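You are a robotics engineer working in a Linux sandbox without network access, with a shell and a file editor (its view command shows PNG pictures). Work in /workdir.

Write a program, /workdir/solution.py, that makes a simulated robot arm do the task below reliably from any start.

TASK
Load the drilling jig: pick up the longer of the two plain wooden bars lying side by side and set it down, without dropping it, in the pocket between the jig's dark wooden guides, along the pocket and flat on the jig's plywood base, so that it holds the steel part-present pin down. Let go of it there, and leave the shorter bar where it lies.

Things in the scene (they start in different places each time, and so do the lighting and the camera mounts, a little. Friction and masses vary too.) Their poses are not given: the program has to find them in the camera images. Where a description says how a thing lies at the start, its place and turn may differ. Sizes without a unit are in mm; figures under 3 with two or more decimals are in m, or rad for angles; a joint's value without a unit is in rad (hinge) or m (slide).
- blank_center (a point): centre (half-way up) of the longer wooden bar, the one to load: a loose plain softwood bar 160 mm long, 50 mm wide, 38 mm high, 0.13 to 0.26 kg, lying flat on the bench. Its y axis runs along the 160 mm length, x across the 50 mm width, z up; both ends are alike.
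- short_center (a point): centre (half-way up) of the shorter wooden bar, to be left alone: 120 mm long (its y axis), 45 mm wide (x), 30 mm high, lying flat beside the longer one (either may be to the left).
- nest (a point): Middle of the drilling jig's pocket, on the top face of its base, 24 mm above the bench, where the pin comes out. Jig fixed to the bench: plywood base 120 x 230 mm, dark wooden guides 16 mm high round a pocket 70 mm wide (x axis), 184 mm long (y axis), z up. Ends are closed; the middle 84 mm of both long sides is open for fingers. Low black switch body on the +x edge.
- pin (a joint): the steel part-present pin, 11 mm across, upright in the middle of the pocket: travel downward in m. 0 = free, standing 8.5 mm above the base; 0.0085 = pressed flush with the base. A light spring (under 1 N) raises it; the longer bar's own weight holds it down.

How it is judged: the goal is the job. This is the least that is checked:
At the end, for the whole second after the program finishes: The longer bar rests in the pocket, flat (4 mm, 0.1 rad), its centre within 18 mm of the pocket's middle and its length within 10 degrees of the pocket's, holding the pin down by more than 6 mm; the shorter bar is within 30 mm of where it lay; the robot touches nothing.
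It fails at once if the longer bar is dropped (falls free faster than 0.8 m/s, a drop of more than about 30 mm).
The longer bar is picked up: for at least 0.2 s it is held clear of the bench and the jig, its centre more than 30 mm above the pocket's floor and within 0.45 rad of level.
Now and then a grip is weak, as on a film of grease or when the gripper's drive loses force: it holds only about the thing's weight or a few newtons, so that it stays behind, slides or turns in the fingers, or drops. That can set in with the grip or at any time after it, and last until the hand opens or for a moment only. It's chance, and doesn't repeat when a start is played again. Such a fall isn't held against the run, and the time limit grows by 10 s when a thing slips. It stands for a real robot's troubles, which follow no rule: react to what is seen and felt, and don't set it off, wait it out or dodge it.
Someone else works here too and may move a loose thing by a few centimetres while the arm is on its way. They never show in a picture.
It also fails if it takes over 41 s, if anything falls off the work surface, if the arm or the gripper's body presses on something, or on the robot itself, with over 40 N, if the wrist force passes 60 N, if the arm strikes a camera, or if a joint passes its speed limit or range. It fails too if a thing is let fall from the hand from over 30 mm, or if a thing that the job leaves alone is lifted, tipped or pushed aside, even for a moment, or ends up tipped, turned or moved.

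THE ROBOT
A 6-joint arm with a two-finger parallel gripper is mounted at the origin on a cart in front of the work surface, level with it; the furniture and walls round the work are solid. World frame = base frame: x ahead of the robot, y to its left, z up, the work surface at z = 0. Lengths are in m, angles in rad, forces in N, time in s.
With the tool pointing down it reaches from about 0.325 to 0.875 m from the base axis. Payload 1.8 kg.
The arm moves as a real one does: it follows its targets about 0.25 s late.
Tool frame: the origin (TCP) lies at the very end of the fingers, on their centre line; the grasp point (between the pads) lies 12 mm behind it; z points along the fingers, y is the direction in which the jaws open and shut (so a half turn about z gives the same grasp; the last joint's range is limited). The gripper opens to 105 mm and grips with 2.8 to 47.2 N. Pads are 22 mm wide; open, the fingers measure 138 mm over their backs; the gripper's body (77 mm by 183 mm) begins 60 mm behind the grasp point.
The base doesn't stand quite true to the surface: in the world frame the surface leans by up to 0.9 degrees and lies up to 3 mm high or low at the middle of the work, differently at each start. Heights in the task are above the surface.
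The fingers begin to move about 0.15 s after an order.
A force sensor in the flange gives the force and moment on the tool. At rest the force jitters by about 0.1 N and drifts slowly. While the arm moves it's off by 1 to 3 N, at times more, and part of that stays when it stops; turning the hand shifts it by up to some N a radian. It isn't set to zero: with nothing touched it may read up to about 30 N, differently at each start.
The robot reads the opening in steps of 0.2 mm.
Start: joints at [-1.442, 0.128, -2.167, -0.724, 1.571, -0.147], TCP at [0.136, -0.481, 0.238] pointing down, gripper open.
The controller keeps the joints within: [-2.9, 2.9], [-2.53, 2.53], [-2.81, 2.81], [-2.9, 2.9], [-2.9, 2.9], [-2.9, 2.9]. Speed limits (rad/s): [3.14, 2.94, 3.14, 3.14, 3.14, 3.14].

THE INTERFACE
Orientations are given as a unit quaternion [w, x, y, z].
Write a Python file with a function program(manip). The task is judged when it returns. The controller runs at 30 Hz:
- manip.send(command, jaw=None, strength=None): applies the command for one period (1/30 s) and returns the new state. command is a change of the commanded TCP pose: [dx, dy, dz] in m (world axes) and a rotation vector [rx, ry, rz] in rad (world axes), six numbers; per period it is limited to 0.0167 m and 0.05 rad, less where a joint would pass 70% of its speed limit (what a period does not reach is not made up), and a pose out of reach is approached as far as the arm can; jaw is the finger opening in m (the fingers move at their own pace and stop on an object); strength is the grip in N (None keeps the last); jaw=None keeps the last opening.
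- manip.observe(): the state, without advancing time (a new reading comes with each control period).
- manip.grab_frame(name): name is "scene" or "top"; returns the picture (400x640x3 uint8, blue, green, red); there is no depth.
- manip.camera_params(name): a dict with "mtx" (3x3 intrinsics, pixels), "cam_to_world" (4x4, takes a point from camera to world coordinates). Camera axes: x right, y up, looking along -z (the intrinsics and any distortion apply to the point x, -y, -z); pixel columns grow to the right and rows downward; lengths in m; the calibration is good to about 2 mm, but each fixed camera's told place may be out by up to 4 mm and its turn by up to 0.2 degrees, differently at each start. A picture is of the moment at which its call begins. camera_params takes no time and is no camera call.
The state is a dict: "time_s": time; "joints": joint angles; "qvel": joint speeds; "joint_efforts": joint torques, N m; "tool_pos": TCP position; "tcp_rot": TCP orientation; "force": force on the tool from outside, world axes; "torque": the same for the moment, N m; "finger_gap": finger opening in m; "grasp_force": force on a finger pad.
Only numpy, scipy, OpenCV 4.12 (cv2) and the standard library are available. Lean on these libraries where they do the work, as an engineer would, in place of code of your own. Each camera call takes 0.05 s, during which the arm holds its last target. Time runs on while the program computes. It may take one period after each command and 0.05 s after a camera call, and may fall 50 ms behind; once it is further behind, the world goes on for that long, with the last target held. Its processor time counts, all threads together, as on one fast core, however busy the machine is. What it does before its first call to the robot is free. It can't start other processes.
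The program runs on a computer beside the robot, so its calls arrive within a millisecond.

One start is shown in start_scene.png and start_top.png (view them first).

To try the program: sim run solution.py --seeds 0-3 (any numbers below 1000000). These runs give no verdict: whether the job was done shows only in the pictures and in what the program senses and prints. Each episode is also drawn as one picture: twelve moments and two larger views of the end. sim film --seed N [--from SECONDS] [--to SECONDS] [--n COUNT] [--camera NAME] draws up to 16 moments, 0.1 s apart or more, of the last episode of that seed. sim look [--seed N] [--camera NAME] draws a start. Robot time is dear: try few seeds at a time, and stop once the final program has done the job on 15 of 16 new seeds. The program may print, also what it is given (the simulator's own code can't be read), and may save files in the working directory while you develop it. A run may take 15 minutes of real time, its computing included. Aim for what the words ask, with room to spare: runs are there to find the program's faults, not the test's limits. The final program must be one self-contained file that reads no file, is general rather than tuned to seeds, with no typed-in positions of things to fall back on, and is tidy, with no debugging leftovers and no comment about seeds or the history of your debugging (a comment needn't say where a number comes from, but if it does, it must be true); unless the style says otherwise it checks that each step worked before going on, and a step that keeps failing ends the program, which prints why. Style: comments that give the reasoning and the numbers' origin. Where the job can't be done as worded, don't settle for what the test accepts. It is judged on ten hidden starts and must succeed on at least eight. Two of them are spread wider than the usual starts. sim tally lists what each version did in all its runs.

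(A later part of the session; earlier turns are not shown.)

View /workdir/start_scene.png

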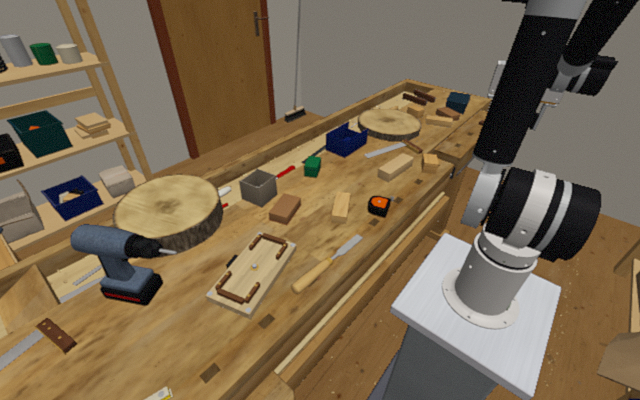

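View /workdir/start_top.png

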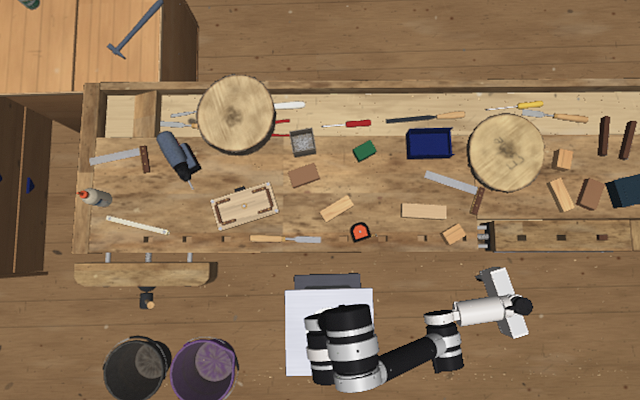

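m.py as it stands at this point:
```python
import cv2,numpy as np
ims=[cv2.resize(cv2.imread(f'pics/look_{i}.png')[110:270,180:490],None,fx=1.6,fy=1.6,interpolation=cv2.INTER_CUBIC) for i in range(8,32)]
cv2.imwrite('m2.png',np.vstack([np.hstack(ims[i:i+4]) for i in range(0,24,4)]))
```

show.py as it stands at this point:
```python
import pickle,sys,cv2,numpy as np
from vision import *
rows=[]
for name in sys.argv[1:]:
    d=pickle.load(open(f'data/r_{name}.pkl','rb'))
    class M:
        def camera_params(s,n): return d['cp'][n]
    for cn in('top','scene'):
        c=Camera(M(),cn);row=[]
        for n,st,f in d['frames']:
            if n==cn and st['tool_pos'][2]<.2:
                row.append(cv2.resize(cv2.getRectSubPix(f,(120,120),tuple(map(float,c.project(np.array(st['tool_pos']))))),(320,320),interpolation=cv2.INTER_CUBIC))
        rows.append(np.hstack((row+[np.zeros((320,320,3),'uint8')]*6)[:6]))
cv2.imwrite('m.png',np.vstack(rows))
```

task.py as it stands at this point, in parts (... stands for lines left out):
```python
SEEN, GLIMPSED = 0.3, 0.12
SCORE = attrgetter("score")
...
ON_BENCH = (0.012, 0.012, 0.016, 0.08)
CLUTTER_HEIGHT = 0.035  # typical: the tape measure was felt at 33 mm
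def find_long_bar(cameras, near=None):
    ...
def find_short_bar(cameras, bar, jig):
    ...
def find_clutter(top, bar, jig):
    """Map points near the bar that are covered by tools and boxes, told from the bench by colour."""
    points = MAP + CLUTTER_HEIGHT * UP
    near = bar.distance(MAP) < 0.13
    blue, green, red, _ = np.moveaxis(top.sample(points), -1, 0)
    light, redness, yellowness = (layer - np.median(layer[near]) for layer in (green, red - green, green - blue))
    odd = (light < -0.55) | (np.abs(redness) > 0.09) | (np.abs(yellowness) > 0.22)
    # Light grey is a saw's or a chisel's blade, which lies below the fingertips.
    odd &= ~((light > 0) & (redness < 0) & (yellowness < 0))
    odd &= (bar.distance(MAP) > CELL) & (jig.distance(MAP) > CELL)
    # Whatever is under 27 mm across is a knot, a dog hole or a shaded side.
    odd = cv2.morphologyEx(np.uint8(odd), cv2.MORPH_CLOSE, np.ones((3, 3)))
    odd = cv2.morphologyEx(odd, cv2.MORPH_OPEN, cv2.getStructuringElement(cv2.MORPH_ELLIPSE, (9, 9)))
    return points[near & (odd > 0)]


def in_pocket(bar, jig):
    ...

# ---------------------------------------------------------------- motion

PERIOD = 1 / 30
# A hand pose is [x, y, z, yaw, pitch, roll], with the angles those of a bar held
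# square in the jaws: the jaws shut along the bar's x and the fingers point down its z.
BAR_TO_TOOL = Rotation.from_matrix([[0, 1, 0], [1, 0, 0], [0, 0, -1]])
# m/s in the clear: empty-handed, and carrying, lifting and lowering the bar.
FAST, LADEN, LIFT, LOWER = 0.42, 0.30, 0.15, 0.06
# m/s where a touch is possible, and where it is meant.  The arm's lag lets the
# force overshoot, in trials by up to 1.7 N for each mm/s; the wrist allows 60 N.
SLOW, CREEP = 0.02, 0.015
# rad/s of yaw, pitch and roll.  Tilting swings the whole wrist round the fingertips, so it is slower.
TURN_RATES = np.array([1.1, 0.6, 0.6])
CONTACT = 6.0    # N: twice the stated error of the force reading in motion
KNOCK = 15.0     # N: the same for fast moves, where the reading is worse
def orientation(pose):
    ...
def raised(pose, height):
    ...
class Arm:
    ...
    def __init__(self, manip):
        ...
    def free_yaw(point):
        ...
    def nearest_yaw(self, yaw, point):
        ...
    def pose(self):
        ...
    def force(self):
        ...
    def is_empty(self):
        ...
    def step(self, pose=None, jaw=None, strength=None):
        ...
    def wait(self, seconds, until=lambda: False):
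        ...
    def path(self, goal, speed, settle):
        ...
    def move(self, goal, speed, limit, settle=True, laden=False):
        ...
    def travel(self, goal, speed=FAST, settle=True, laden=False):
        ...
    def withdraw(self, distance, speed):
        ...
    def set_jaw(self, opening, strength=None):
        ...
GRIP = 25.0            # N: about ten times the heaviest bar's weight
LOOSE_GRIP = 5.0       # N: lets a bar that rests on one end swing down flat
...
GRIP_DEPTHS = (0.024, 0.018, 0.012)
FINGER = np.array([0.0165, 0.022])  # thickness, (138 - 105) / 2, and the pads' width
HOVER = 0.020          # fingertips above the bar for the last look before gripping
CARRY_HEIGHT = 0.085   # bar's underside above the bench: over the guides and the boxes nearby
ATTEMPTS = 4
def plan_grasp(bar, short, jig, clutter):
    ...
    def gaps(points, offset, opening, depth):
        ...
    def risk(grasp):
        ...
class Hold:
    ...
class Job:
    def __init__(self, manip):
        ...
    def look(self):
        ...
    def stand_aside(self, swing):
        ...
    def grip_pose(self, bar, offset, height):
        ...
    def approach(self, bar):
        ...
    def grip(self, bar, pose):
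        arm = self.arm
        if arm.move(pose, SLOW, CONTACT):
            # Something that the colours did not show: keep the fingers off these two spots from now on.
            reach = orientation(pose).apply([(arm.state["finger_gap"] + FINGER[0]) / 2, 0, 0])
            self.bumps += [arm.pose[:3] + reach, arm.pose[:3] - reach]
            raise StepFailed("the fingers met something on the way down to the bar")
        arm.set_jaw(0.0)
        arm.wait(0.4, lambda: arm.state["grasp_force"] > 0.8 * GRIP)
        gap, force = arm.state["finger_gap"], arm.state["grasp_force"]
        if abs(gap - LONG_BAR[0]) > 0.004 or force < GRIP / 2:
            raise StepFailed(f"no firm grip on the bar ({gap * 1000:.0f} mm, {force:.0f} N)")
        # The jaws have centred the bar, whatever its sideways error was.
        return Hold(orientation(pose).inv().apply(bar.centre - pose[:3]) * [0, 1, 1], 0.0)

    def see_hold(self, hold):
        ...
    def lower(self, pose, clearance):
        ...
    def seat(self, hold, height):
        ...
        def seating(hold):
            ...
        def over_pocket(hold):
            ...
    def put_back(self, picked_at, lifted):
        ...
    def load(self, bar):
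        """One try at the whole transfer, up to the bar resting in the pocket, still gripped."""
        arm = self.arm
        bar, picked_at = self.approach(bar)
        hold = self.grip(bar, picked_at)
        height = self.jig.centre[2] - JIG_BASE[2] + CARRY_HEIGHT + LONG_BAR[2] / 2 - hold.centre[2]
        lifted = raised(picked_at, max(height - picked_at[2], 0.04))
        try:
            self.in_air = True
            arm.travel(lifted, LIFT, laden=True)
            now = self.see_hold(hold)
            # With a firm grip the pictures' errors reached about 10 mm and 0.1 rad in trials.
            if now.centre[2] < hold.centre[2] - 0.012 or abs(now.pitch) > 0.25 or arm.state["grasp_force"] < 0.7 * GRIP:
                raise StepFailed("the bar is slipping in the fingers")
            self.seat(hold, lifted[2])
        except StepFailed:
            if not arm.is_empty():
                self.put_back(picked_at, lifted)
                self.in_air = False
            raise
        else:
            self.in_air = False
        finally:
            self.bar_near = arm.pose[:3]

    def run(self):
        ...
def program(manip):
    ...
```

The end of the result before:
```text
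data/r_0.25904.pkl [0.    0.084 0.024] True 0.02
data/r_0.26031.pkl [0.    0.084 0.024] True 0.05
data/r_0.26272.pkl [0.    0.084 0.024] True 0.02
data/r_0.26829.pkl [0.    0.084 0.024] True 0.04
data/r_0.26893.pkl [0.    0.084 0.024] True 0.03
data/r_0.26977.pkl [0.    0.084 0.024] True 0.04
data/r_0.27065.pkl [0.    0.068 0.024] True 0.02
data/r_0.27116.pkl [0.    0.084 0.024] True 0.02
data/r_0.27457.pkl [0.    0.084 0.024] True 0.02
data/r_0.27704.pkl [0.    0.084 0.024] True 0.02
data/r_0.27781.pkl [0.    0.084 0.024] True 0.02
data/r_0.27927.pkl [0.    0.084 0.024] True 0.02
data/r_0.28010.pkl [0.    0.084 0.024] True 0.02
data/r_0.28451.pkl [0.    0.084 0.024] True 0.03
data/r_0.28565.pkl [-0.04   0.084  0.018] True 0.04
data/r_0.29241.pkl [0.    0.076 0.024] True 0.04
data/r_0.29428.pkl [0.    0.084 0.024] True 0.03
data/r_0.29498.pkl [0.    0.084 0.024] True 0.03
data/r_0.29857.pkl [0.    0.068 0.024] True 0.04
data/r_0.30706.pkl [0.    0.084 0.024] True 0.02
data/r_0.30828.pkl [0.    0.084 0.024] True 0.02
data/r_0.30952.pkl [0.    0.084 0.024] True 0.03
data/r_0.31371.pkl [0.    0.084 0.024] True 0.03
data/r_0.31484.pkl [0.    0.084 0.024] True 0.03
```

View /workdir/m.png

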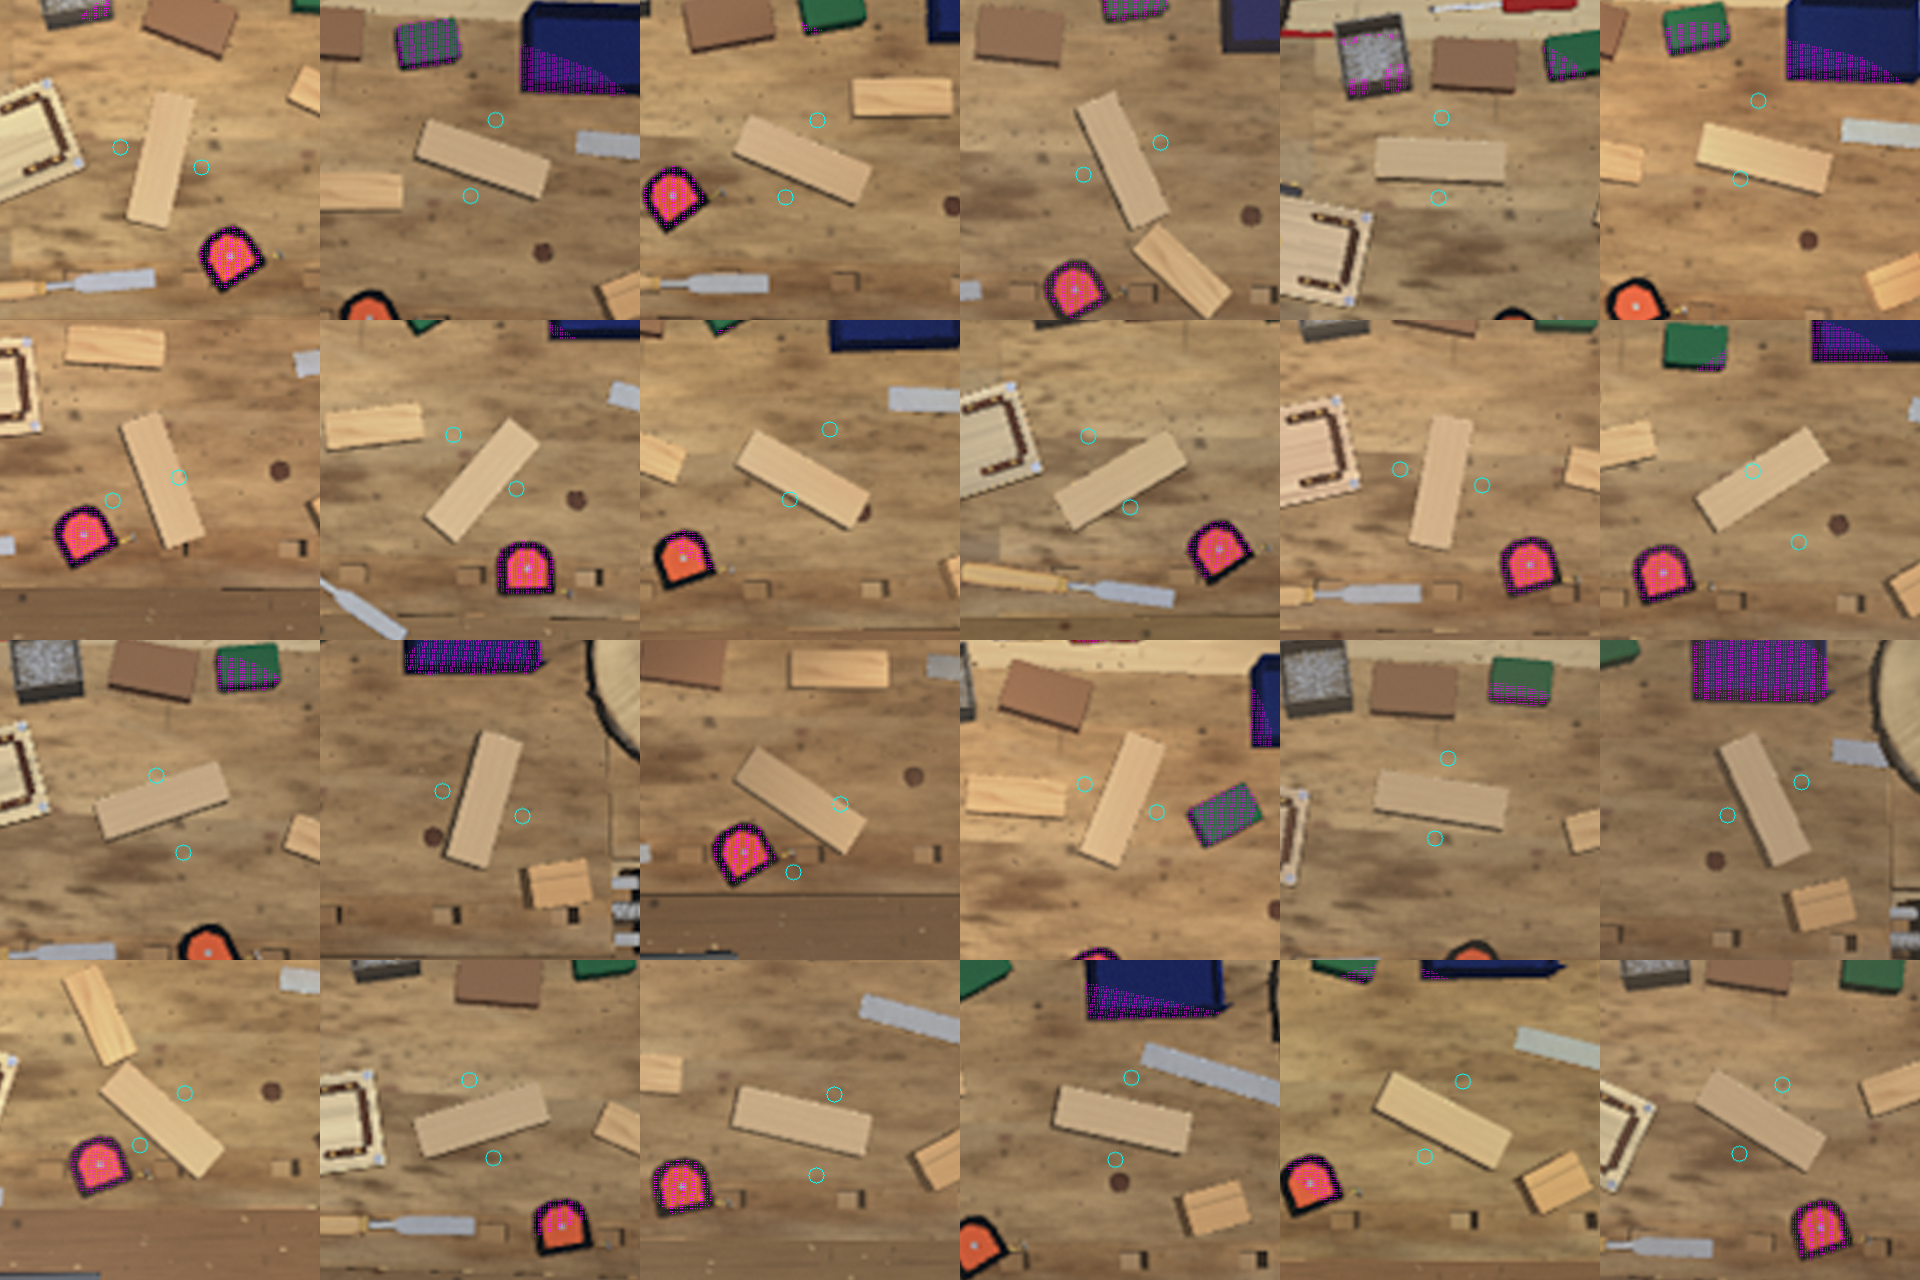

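```bash
cd /workdir; cat > br.py <<'E'
import cv2,numpy as np
L=np.log(np.arange(256,dtype='f')+20);out=[]
for i in range(8,32):
    im=cv2.imread(f'pics/look_{i}.png')[120:260,270:450];c=cv2.LUT(im,L);b,g,r=np.moveaxis(c,-1,0)
    l,re,y=[x-np.median(x) for x in(g,r-g,g-b)]
    v=re-.35*y
    o=np.uint8((v>.055)&(l<0.0));o=cv2.morphologyEx(o,cv2.MORPH_CLOSE,np.ones((3,3)));o=cv2.morphologyEx(o,cv2.MORPH_OPEN,cv2.getStructuringElement(2,(7,7)))
    m=cv2.blur(np.where((re<.25)&(l>-.5)&(y>-.2),v,0),(11,11))[:70];k=np.unravel_index(m.argmax(),m.shape)
    print(i,[round(float(cv2.blur(x,(7,7))[k]),3) for x in(l,re,y,v)])
    im=im.copy();im[o>0]=im[o>0]//2+np.uint8([127,0,127]);out.append(cv2.resize(im,None,fx=1.7,fy=1.7))
cv2.imwrite('m.png',np.vstack([np.hstack(out[i:i+6]) for i in range(0,24,6)]))
E
python3 br.py
```

View /workdir/m.png

```text
8 [-0.08, 0.053, -0.03, 0.064]
9 [-0.099, 0.064, -0.036, 0.077]
10 [-0.119, 0.067, -0.032, 0.079]
11 [-0.112, 0.067, -0.034, 0.078]
12 [-0.125, 0.081, -0.029, 0.091]
13 [-0.156, 0.081, -0.034, 0.093]
14 [-0.111, 0.066, -0.035, 0.079]
15 [-0.086, 0.056, -0.031, 0.067]
16 [-0.148, 0.088, -0.032, 0.099]
17 [-0.1, 0.057, -0.029, 0.067]
18 [-0.112, 0.067, -0.039, 0.081]
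19 [-0.087, 0.054, -0.027, 0.064]
20 [-0.133, 0.077, -0.038, 0.091]
21 [-0.104, 0.062, -0.03, 0.073]
22 [-0.077, 0.068, -0.026, 0.077]
23 [-0.108, 0.058, -0.032, 0.069]
24 [-0.14, 0.071, -0.034, 0.083]
25 [-0.149, 0.066, -0.04, 0.08]
26 [-0.11, 0.067, -0.032, 0.078]
27 [-0.094, 0.055, -0.031, 0.066]
28 [-0.106, 0.062, -0.033, 0.073]
29 [-0.106, 0.066, -0.036, 0.078]
30 [-0.108, 0.066, -0.035, 0.078]
31 [-0.132, 0.07, -0.026, 0.079]
```

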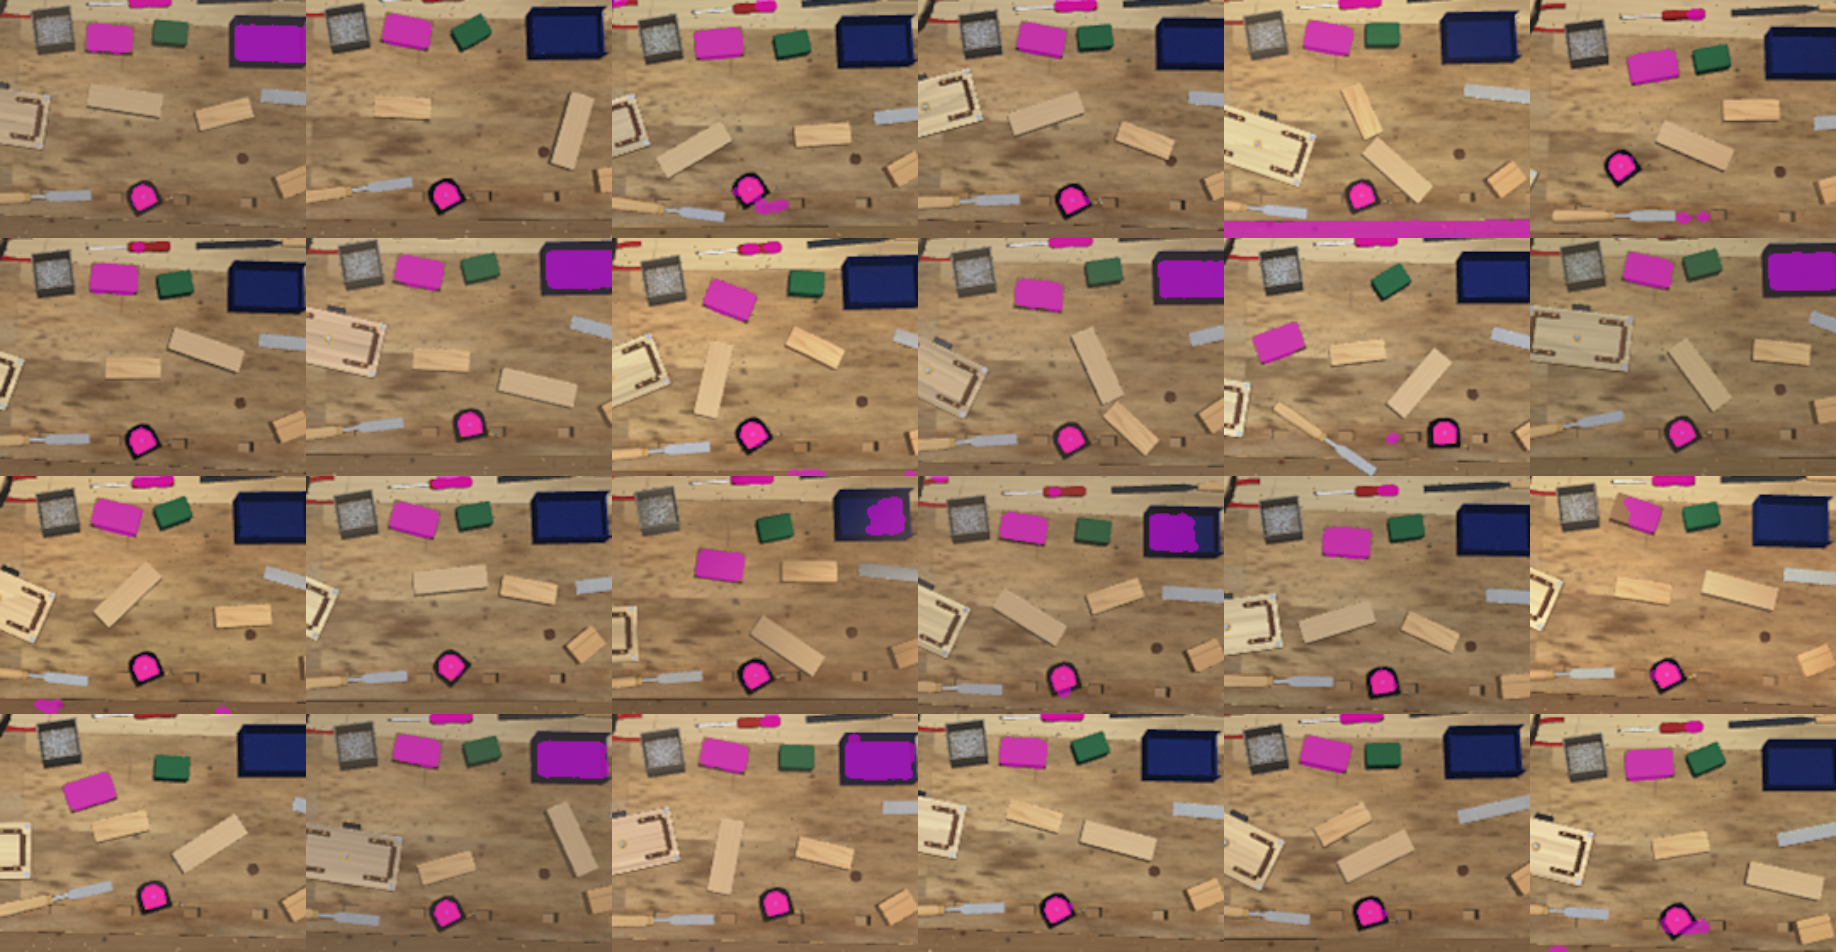

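```bash
cd /workdir; python3 - <<'E'
def rep(a,b):
    global t
    assert a in t,a
    t=t.replace(a,b)
t=open('task.py').read()
rep('''    # Light grey is''','''    # The brown block is only a little redder, but unlike the bench's own red patches it is less yellow.
    odd |= (redness - 0.35 * yellowness > 0.055) & (yellowness < -0.01)
    # Light grey is''')
rep('''    odd = (light < -0.55)''','''    # The limits were read off top pictures under various lighting.
    odd = (light < -0.55)''')
rep('''            reach = orientation(pose).apply([(arm.state["finger_gap"] + FINGER[0]) / 2, 0, 0])
            self.bumps += [arm.pose[:3] + reach, arm.pose[:3] - reach]
''','''            tip = np.array([arm.state["finger_gap"] + FINGER[0], FINGER[1], 0]) / 2
            self.bumps.append(arm.pose[:3] + orientation(pose).apply(tip * list(product((-1, 1), (-1, 0, 1), [0]))))
''')
rep('''            arm.travel(lifted, LIFT, laden=True)
''','''            # Slowly until it is above its neighbours: at speed the arm wanders some 5 mm sideways.
            arm.travel(raised(picked_at, 0.035), EASE, settle=False, laden=True)
            arm.travel(lifted, LIFT, laden=True)
''')
rep("# m/s in the clear: empty-handed, and carrying, lifting and lowering the bar.\nFAST, LADEN, LIFT, LOWER = 0.42, 0.30, 0.15, 0.06","# m/s in the clear: empty-handed, carrying the bar, lifting it, and easing it past things.\nFAST, LADEN, LIFT, EASE = 0.42, 0.30, 0.15, 0.06")
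rep("LOWER,","EASE,")
rep("picked_at[2], 0.04))","picked_at[2], 0.045))")
open('task.py','w').write(t)
E
cat vision.py task.py wrap.txt > dev.py; sim run dev.py --seeds 20 | cut -c1-200
i=27; for m in side putback; do (cat vision.py task.py; sed "s/@\"/$m\"/" inj.txt; cat wrap.txt) > inj_$m.py; echo == $m; sim run inj_$m.py --seeds $i | cut -c1-200; i=$((i+1)); done
```

```text
seed 20: ran (36.7 s, 8.3 s of it while the program computed)
  peaks (forces smoothed over 0.04 s; joint_speed as a share of its limit): {'wrist_N': 57.88, 'joint_speed': 0.59}; upsets: ['blank was moved 26 mm at 3.8 s']
  printed:
    0.0 bar [ 0.3913 -0.1987  0.0197] -0.6003164082151389 0.0 0.0 0.4646172 [-0.0414 -0.4387 -0.004 ] -0.6233008821863422
    hover 0.33233613 [-0.0277  0.0013  0.    ] -0.02388190745576546 -0.008 0.076 0.024
    The longer bar has been moved; following it.
    hover 0.15392298 [-0.0019 -0.0128  0.    ] -0.02914253046606896 -0.04 0.084 0.018
    The longer bar has been moved; following it.
    hover 0.120676644 [-0.001  0.002  0.   ] -0.048621846762529786 -0.024 0.076 0.024
    held 0.08853512 [-0.006  -0.0008 -0.0003] 0.2012612 [ 0.0004 -0.0222  0.0042] -0.029558926458515048
    held 0.1666713 [-0.0011  0.0003  0.001 ] 0.23656517 [-0.0018 -0.0181 -0.0001] -0.09141904502514105
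    held 0.21127626 [-0.0048 -0.0014 -0.0057] 0.19616993 [-0.0005  0.0026 -0.001 ] 0.000280012922526867
    touch [-0.0002 -0.0007 -0.0097  0.0022  0.0042  0.0028]
    flat 0.26146743 other 0.27997628 0.05415145329109928 -0.07609984408691738
    flat 0.26216668 other 0.28232548 0.043345286836646554 -0.0957382097087905
    flat 0.2559657 other 0.27615893 0.05534195121422707 -0.07253739495345926
    flat 0.257815 other 0.28411806 0.19115321355252524 -0.13724060276617597
    Stopped: 4 tries failed, last because the longer bar was not found (score 0.26).
    r_0.28565
seed 20 drawn, picture: /workdir/pics/film_33_20.png
1 run
== side
seed 27: ran (36.55 s, 4.72 s of it while the program computed)
  peaks (forces smoothed over 0.04 s; joint_speed as a share of its limit): {'wrist_N': 14.37, 'joint_speed': 0.42}; upsets: ['blank was moved 32 mm at 3.1 s']
  printed:
    0.0 bar [ 0.4869 -0.2548  0.014 ] -0.24648150139416275 0.0 0.0 0.6029321 [ 0.0507 -0.4545 -0.0104] -0.06579537877462927
    hover 0.40685767 [-0.031  0.011  0.   ] -0.009767593490850102 0.0 0.084 0.024
    The longer bar has been moved; following it.
    short 0.518317 [-0.0001 -0.0001  0.    ]
    hover 0.3745404 [-0.0001 -0.0004  0.    ] 0.00020385312475273976 0.0 0.084 0.024
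    short 0.5127443 [-0. -0.  0.]
    held 0.36007214 [-0.0035 -0.0005  0.0001] 0.37799022 [-0.0042 -0.0011 -0.0005] -0.019318168090695625
    touch [ 0.0016 -0.0003  0.0164 -0.     -0.0003  0.0059]
    flat 0.32317105 other 0.49414963 0.02395037236779766 -0.38916841826727505
    18.3333 bar [0.5323 0.2027 0.0538] -0.16553337637945 0.02395037236779766 -0.38916841826727505 0.49414963 [0.0132 0.0036 0.0294] 0.015152746240083337
    hover 0.28332174 [ 0.0003 -0.0003  0.    ] -0.004317906869097943 0.0 0.076 0.018
    held 0.22848812 [-0.0045  0.0002 -0.0025] 0.2356527 [-0.0035  0.0021  0.0017] 0.06581145908010425
    held 0.30430123 [-0.0042 -0.0001 -0.0024] 0.31282288 [-0.0036  0.0001 -0.0018] 0.018009802104329817
    touch [ 0.0008 -0.0002  0.0001  0.0003 -0.0004  0.0035]
    flat 0.5055711 other 0.51867425 0.012399911887277727 -0.05532431301390921
    34.4167 bar [0.5194 0.2    0.0419] -0.20426729869354862 0.0 0.0 0.5055711 [ 0.001  -0.0013  0.0175] -0.02358117607401522
    The longer bar lies in the pocket.
    r_0.26399
seed 27 drawn, picture: /workdir/pics/film_34_27.png
1 run
== putback
seed 28: ran (39.33 s, 4.29 s of it while the program computed)
  peaks (forces smoothed over 0.04 s; joint_speed as a share of its limit): {'wrist_N': 17.39, 'joint_speed': 0.46}
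  printed:
    0.0 bar [ 0.4535 -0.1435  0.0141] 0.43272772926252967 0.0 0.0 0.61297476 [ 0.1154 -0.3026 -0.0092] 0.9028482216798612
    hover 0.39455646 [-0.0004 -0.0004  0.    ] -0.006040308260661764 0.0 0.084 0.024
    short 0.43297058 [-0.0002 -0.0005  0.    ]
    held 0.15946324 [0.0008 0.0057 0.0038] 0.36680216 [-0.0012 -0.0039  0.005 ] 0.03824269375562077
    touch [-0.0006 -0.0002  0.0241  0.0003  0.0017 -0.0007]
    At 17.0 s: the bar is slipping in the fingers.
    flat 0.6314961 other 0.634596 -0.002641052335017485 0.03986620340566724
    19.8833 bar [ 0.457  -0.147   0.0145] 0.42976988602423066 0.0 0.0 0.6314961 [ 0.1202 -0.3041 -0.0088] 0.8998903784415622
    hover 0.39647 [-0.0002 -0.0001  0.    ] -0.004144517855006968 0.0 0.076 0.024
    short 0.4365133 [-0.0002 -0.0004  0.    ]
    held 0.39524332 [-0.0025  0.0001 -0.0006] 0.3970552 [-0.0027  0.0006 -0.0018] -0.011881013187136035
    held 0.26102328 [ 0.0021 -0.0006 -0.0006] 0.26904264 [ 0.0014 -0.0005 -0.0014] 0.011503427309752779
    touch [-0.0002 -0.0005 -0.0026  0.0003 -0.0002  0.0017]
    flat 0.4930254 other 0.5056145 0.01549146209996443 -0.04575792283927658
    36.6833 bar [0.488  0.1789 0.0406] -0.47744140482200054 0.0 0.0 0.4930254 [0.0002 0.0004 0.0173] -0.007320912404668922
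    The longer bar lies in the pocket.
    r_0.25343
seed 28 drawn, picture: /workdir/pics/film_35_28.png
1 run
```

```bash
cd /workdir; python3 - <<'E'
import pickle,numpy as np
np.set_printoptions(precision=3,suppress=True,linewidth=200)
d=pickle.load(open('data/r_0.28565.pkl','rb'));L=d['log'];f0=np.array(L[0]['force'])
print([round(s['time_s'],1) for n,s,f in d['frames'][::2]])
for i,s in enumerate(L):
    f=s['force']-f0
    if np.linalg.norm(f)>11 and i%2==0 or i%25==0: print('%.2f'%s['time_s'],np.round(np.array(s['tool_pos'])*1000,1),np.round(f,1),'%.1f %.1f'%(s['finger_gap']*1000,s['grasp_force']),s['joints'])
E
python3 show.py 0.28565
```

View /workdir/m.png

View /workdir/pics/film_33_20.png

```text
[0.0, 5.4, 7.0, 8.3, 13.4, 15.8, 16.9, 23.4, 27.1, 29.4, 32.4, 35.3]
2.87 [ 136.1 -480.5  237.6] [0. 0. 0.] 105.4 0.0 [-1.442  0.129 -2.168 -0.724  1.571 -0.147]
3.70 [ 242.4 -369.8  201.2] [2.1 0.1 0.3] 76.1 0.0 [-1.157  0.084 -2.388 -0.901  1.571  0.517]
4.53 [ 387.3 -211.1  147.4] [5.5 0.6 1.7] 76.1 0.0 [-0.665  0.266 -2.476 -1.184  1.571  1.5  ]
5.37 [ 387.5 -206.7   61.5] [ 5.1 -1.1  0.6] 76.1 0.0 [-0.656  0.616 -2.522 -1.57   1.569  1.515]
6.38 [ 383.8 -204.1   59.7] [ 5.6 -0.5  0.3] 84.1 0.0 [-0.657  0.622 -2.534 -1.586  1.569  1.512]
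7.42 [ 345.9 -215.    59.6] [ 5.6 -0.9  0.2] 83.4 0.0 [-0.735  0.63  -2.621 -1.68   1.569  1.459]
8.25 [ 344.2 -213.6   59.6] [ 5.8 -1.3  0.1] 76.1 0.0 [-0.736  0.631 -2.627 -1.688  1.569  1.49 ]
9.26 [ 345.2 -210.6   50.3] [ 5.4 -1.   0.1] 76.1 0.0 [-0.728  0.678 -2.628 -1.734  1.569  1.496]
10.09 [ 344.9 -210.4   33.9] [ 5.7 -1.3  0.3] 76.1 0.0 [-0.728  0.761 -2.624 -1.812  1.569  1.496]
10.93 [ 345.5 -210.9   17.7] [ 5.3 -0.8  0.6] 76.1 0.0 [-0.728  0.84  -2.614 -1.882  1.569  1.496]
11.43 [ 345.9 -211.1   16. ] [15.  -1.3 -3.7] 51.3 25.5 [-0.728  0.85  -2.612 -1.892  1.569  1.497]
11.76 [ 345.6 -211.2   15.8] [ 5.8 -1.1  0.2] 51.0 24.3 [-0.728  0.851 -2.612 -1.892  1.568  1.497]
12.59 [ 345.4 -210.9   51.2] [ 5.4 -1.  -2.9] 51.0 24.3 [-0.728  0.672 -2.627 -1.726  1.568  1.496]
13.68 [ 345.2 -210.8   99.2] [ 5.1 -0.9 -1.7] 51.0 24.3 [-0.728  0.427 -2.617 -1.472  1.568  1.496]
14.51 [376.6 -64.5  99.5] [ 4.8  0.4 -1.8] 51.0 24.3 [-0.361  0.417 -2.687 -1.531  1.569  1.629]
15.34 [418.2 175.4 103.5] [ 2.   0.7 -0.7] 51.0 24.3 [ 0.236  0.451 -2.47  -1.358  1.569  1.844]
16.38 [421.5 210.9  96.9] [ 1.4  0.6 -2.1] 51.0 24.3 [ 0.32   0.48  -2.396 -1.288  1.546  1.868]
17.38 [424.6 198.9 102.7] [ 1.5  0.4 -1.7] 51.0 24.3 [ 0.323  0.461 -2.394 -1.267  1.481  1.872]
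18.22 [417.3 196.4  69.8] [ 1.5  0.4 -1.9] 51.0 24.3 [ 0.323  0.571 -2.422 -1.394  1.481  1.873]
19.05 [417.1 196.4  56.9] [ 1.7  0.6 -2.1] 51.0 24.3 [ 0.323  0.619 -2.423 -1.443  1.481  1.873]
19.88 [417.1 196.2  44.6] [ 1.8 -0.1  0.6] 51.0 24.3 [ 0.323  0.667 -2.423 -1.491  1.48   1.873]
20.32 [416.6 196.1  38. ] [-3.1 -1.2 15.8] 50.4 29.8 [ 0.323  0.692 -2.423 -1.516  1.48   1.873]
20.38 [416.8 196.2  37.8] [-19.7  -9.6  42.1] 50.4 35.9 [ 0.324  0.695 -2.423 -1.521  1.479  1.872]
20.45 [416.8 196.2  37.7] [-21.7 -10.8  45. ] 50.4 36.3 [ 0.325  0.695 -2.423 -1.522  1.478  1.871]
20.52 [416.8 196.3  37.8] [-21.4 -10.3  44.4] 50.4 36.2 [ 0.325  0.695 -2.423 -1.522  1.478  1.871]
20.58 [416.8 196.2  37.8] [-21.1  -9.4  42.5] 50.4 35.5 [ 0.325  0.695 -2.423 -1.522  1.478  1.871]
20.65 [416.8 196.3  37.9] [-18.   -8.5  28.5] 50.4 30.2 [ 0.325  0.695 -2.423 -1.521  1.478  1.871]
20.72 [416.8 196.3  37.9] [-14.1  -7.1  25. ] 50.4 30.2 [ 0.325  0.694 -2.423 -1.52   1.478  1.872]
20.85 [415.  196.2  37.3] [-41.3  -1.7  42.2] 62.1 25.6 [ 0.326  0.694 -2.426 -1.518  1.478  1.872]
20.92 [413.5 196.2  37.2] [-41.2  -5.8  39.4] 64.6 21.8 [ 0.327  0.692 -2.429 -1.518  1.478  1.873]
20.98 [413.2 196.3  37.3] [-39.9  -5.5  35.8] 65.3 21.3 [ 0.327  0.692 -2.429 -1.518  1.478  1.873]
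21.05 [413.1 196.2  37.3] [-40.5  -5.2  38.5] 65.5 21.8 [ 0.327  0.692 -2.429 -1.518  1.478  1.873]
21.12 [413.1 196.2  37.3] [-40.5  -5.6  38.2] 65.5 21.8 [ 0.327  0.692 -2.429 -1.517  1.478  1.873]
21.18 [413.1 196.2  37.3] [-40.   -5.6  38.5] 65.5 21.7 [ 0.327  0.692 -2.429 -1.517  1.478  1.873]
21.25 [413.  196.2  37.3] [-37.3  -4.6  35.3] 65.5 20.3 [ 0.327  0.691 -2.429 -1.516  1.478  1.873]
21.32 [412.8 196.2  37.7] [-22.7  -1.1  20.8] 65.7 12.5 [ 0.327  0.688 -2.429 -1.511  1.478  1.872]
21.55 [410.7 196.6  59.5] [ 1.5  0.9 -2.2] 66.1 0.0 [ 0.33   0.593 -2.425 -1.397  1.478  1.875]
22.38 [434.7 116.5 159.1] [1.8 1.  0. ] 66.1 0.0 [ 0.133  0.239 -2.415 -1.078  1.499  1.669]
23.22 [ 463.4 -117.   227.2] [1.7 0.4 0.1] 66.1 0.0 [-0.399  0.101 -2.244 -0.772  1.566  1.146]
25.27 [ 464.1 -124.3  258.4] [2.  0.3 0.3] 66.1 0.0 [-0.413  0.041 -2.188 -0.663  1.569  1.134]
26.11 [ 294.6 -304.1  249.9] [ 1.4  0.1 -0.4] 66.1 0.0 [-0.974 -0.091 -2.351 -0.695  1.569  0.571]
26.94 [ 133.1 -459.4  232. ] [1.8 0.5 0.1] 66.1 0.0 [-1.442  0.091 -2.24  -0.761  1.57   0.107]
28.77 [ 131.  -463.4  257.7] [ 0.9  0.4 -0.1] 66.1 0.0 [-1.447  0.045 -2.188 -0.668  1.57   0.101]
31.22 [ 130.9 -462.4  230.9] [1.3 0.1 0.5] 66.1 0.0 [-1.447  0.099 -2.236 -0.766  1.57   0.101]
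32.05 [ 131.  -463.1  238.3] [ 1.8  1.4 -0.6] 66.1 0.0 [-1.447  0.084 -2.221 -0.737  1.57   0.101]
34.43 [ 130.6 -460.5  245.4] [ 1.2  0.2 -0.9] 66.1 0.0 [-1.447  0.064 -2.207 -0.694  1.57   0.101]
35.27 [ 130.9 -462.7  232. ] [1.7 0.2 0.6] 66.1 0.0 [-1.447  0.097 -2.234 -0.762  1.57   0.101]
```

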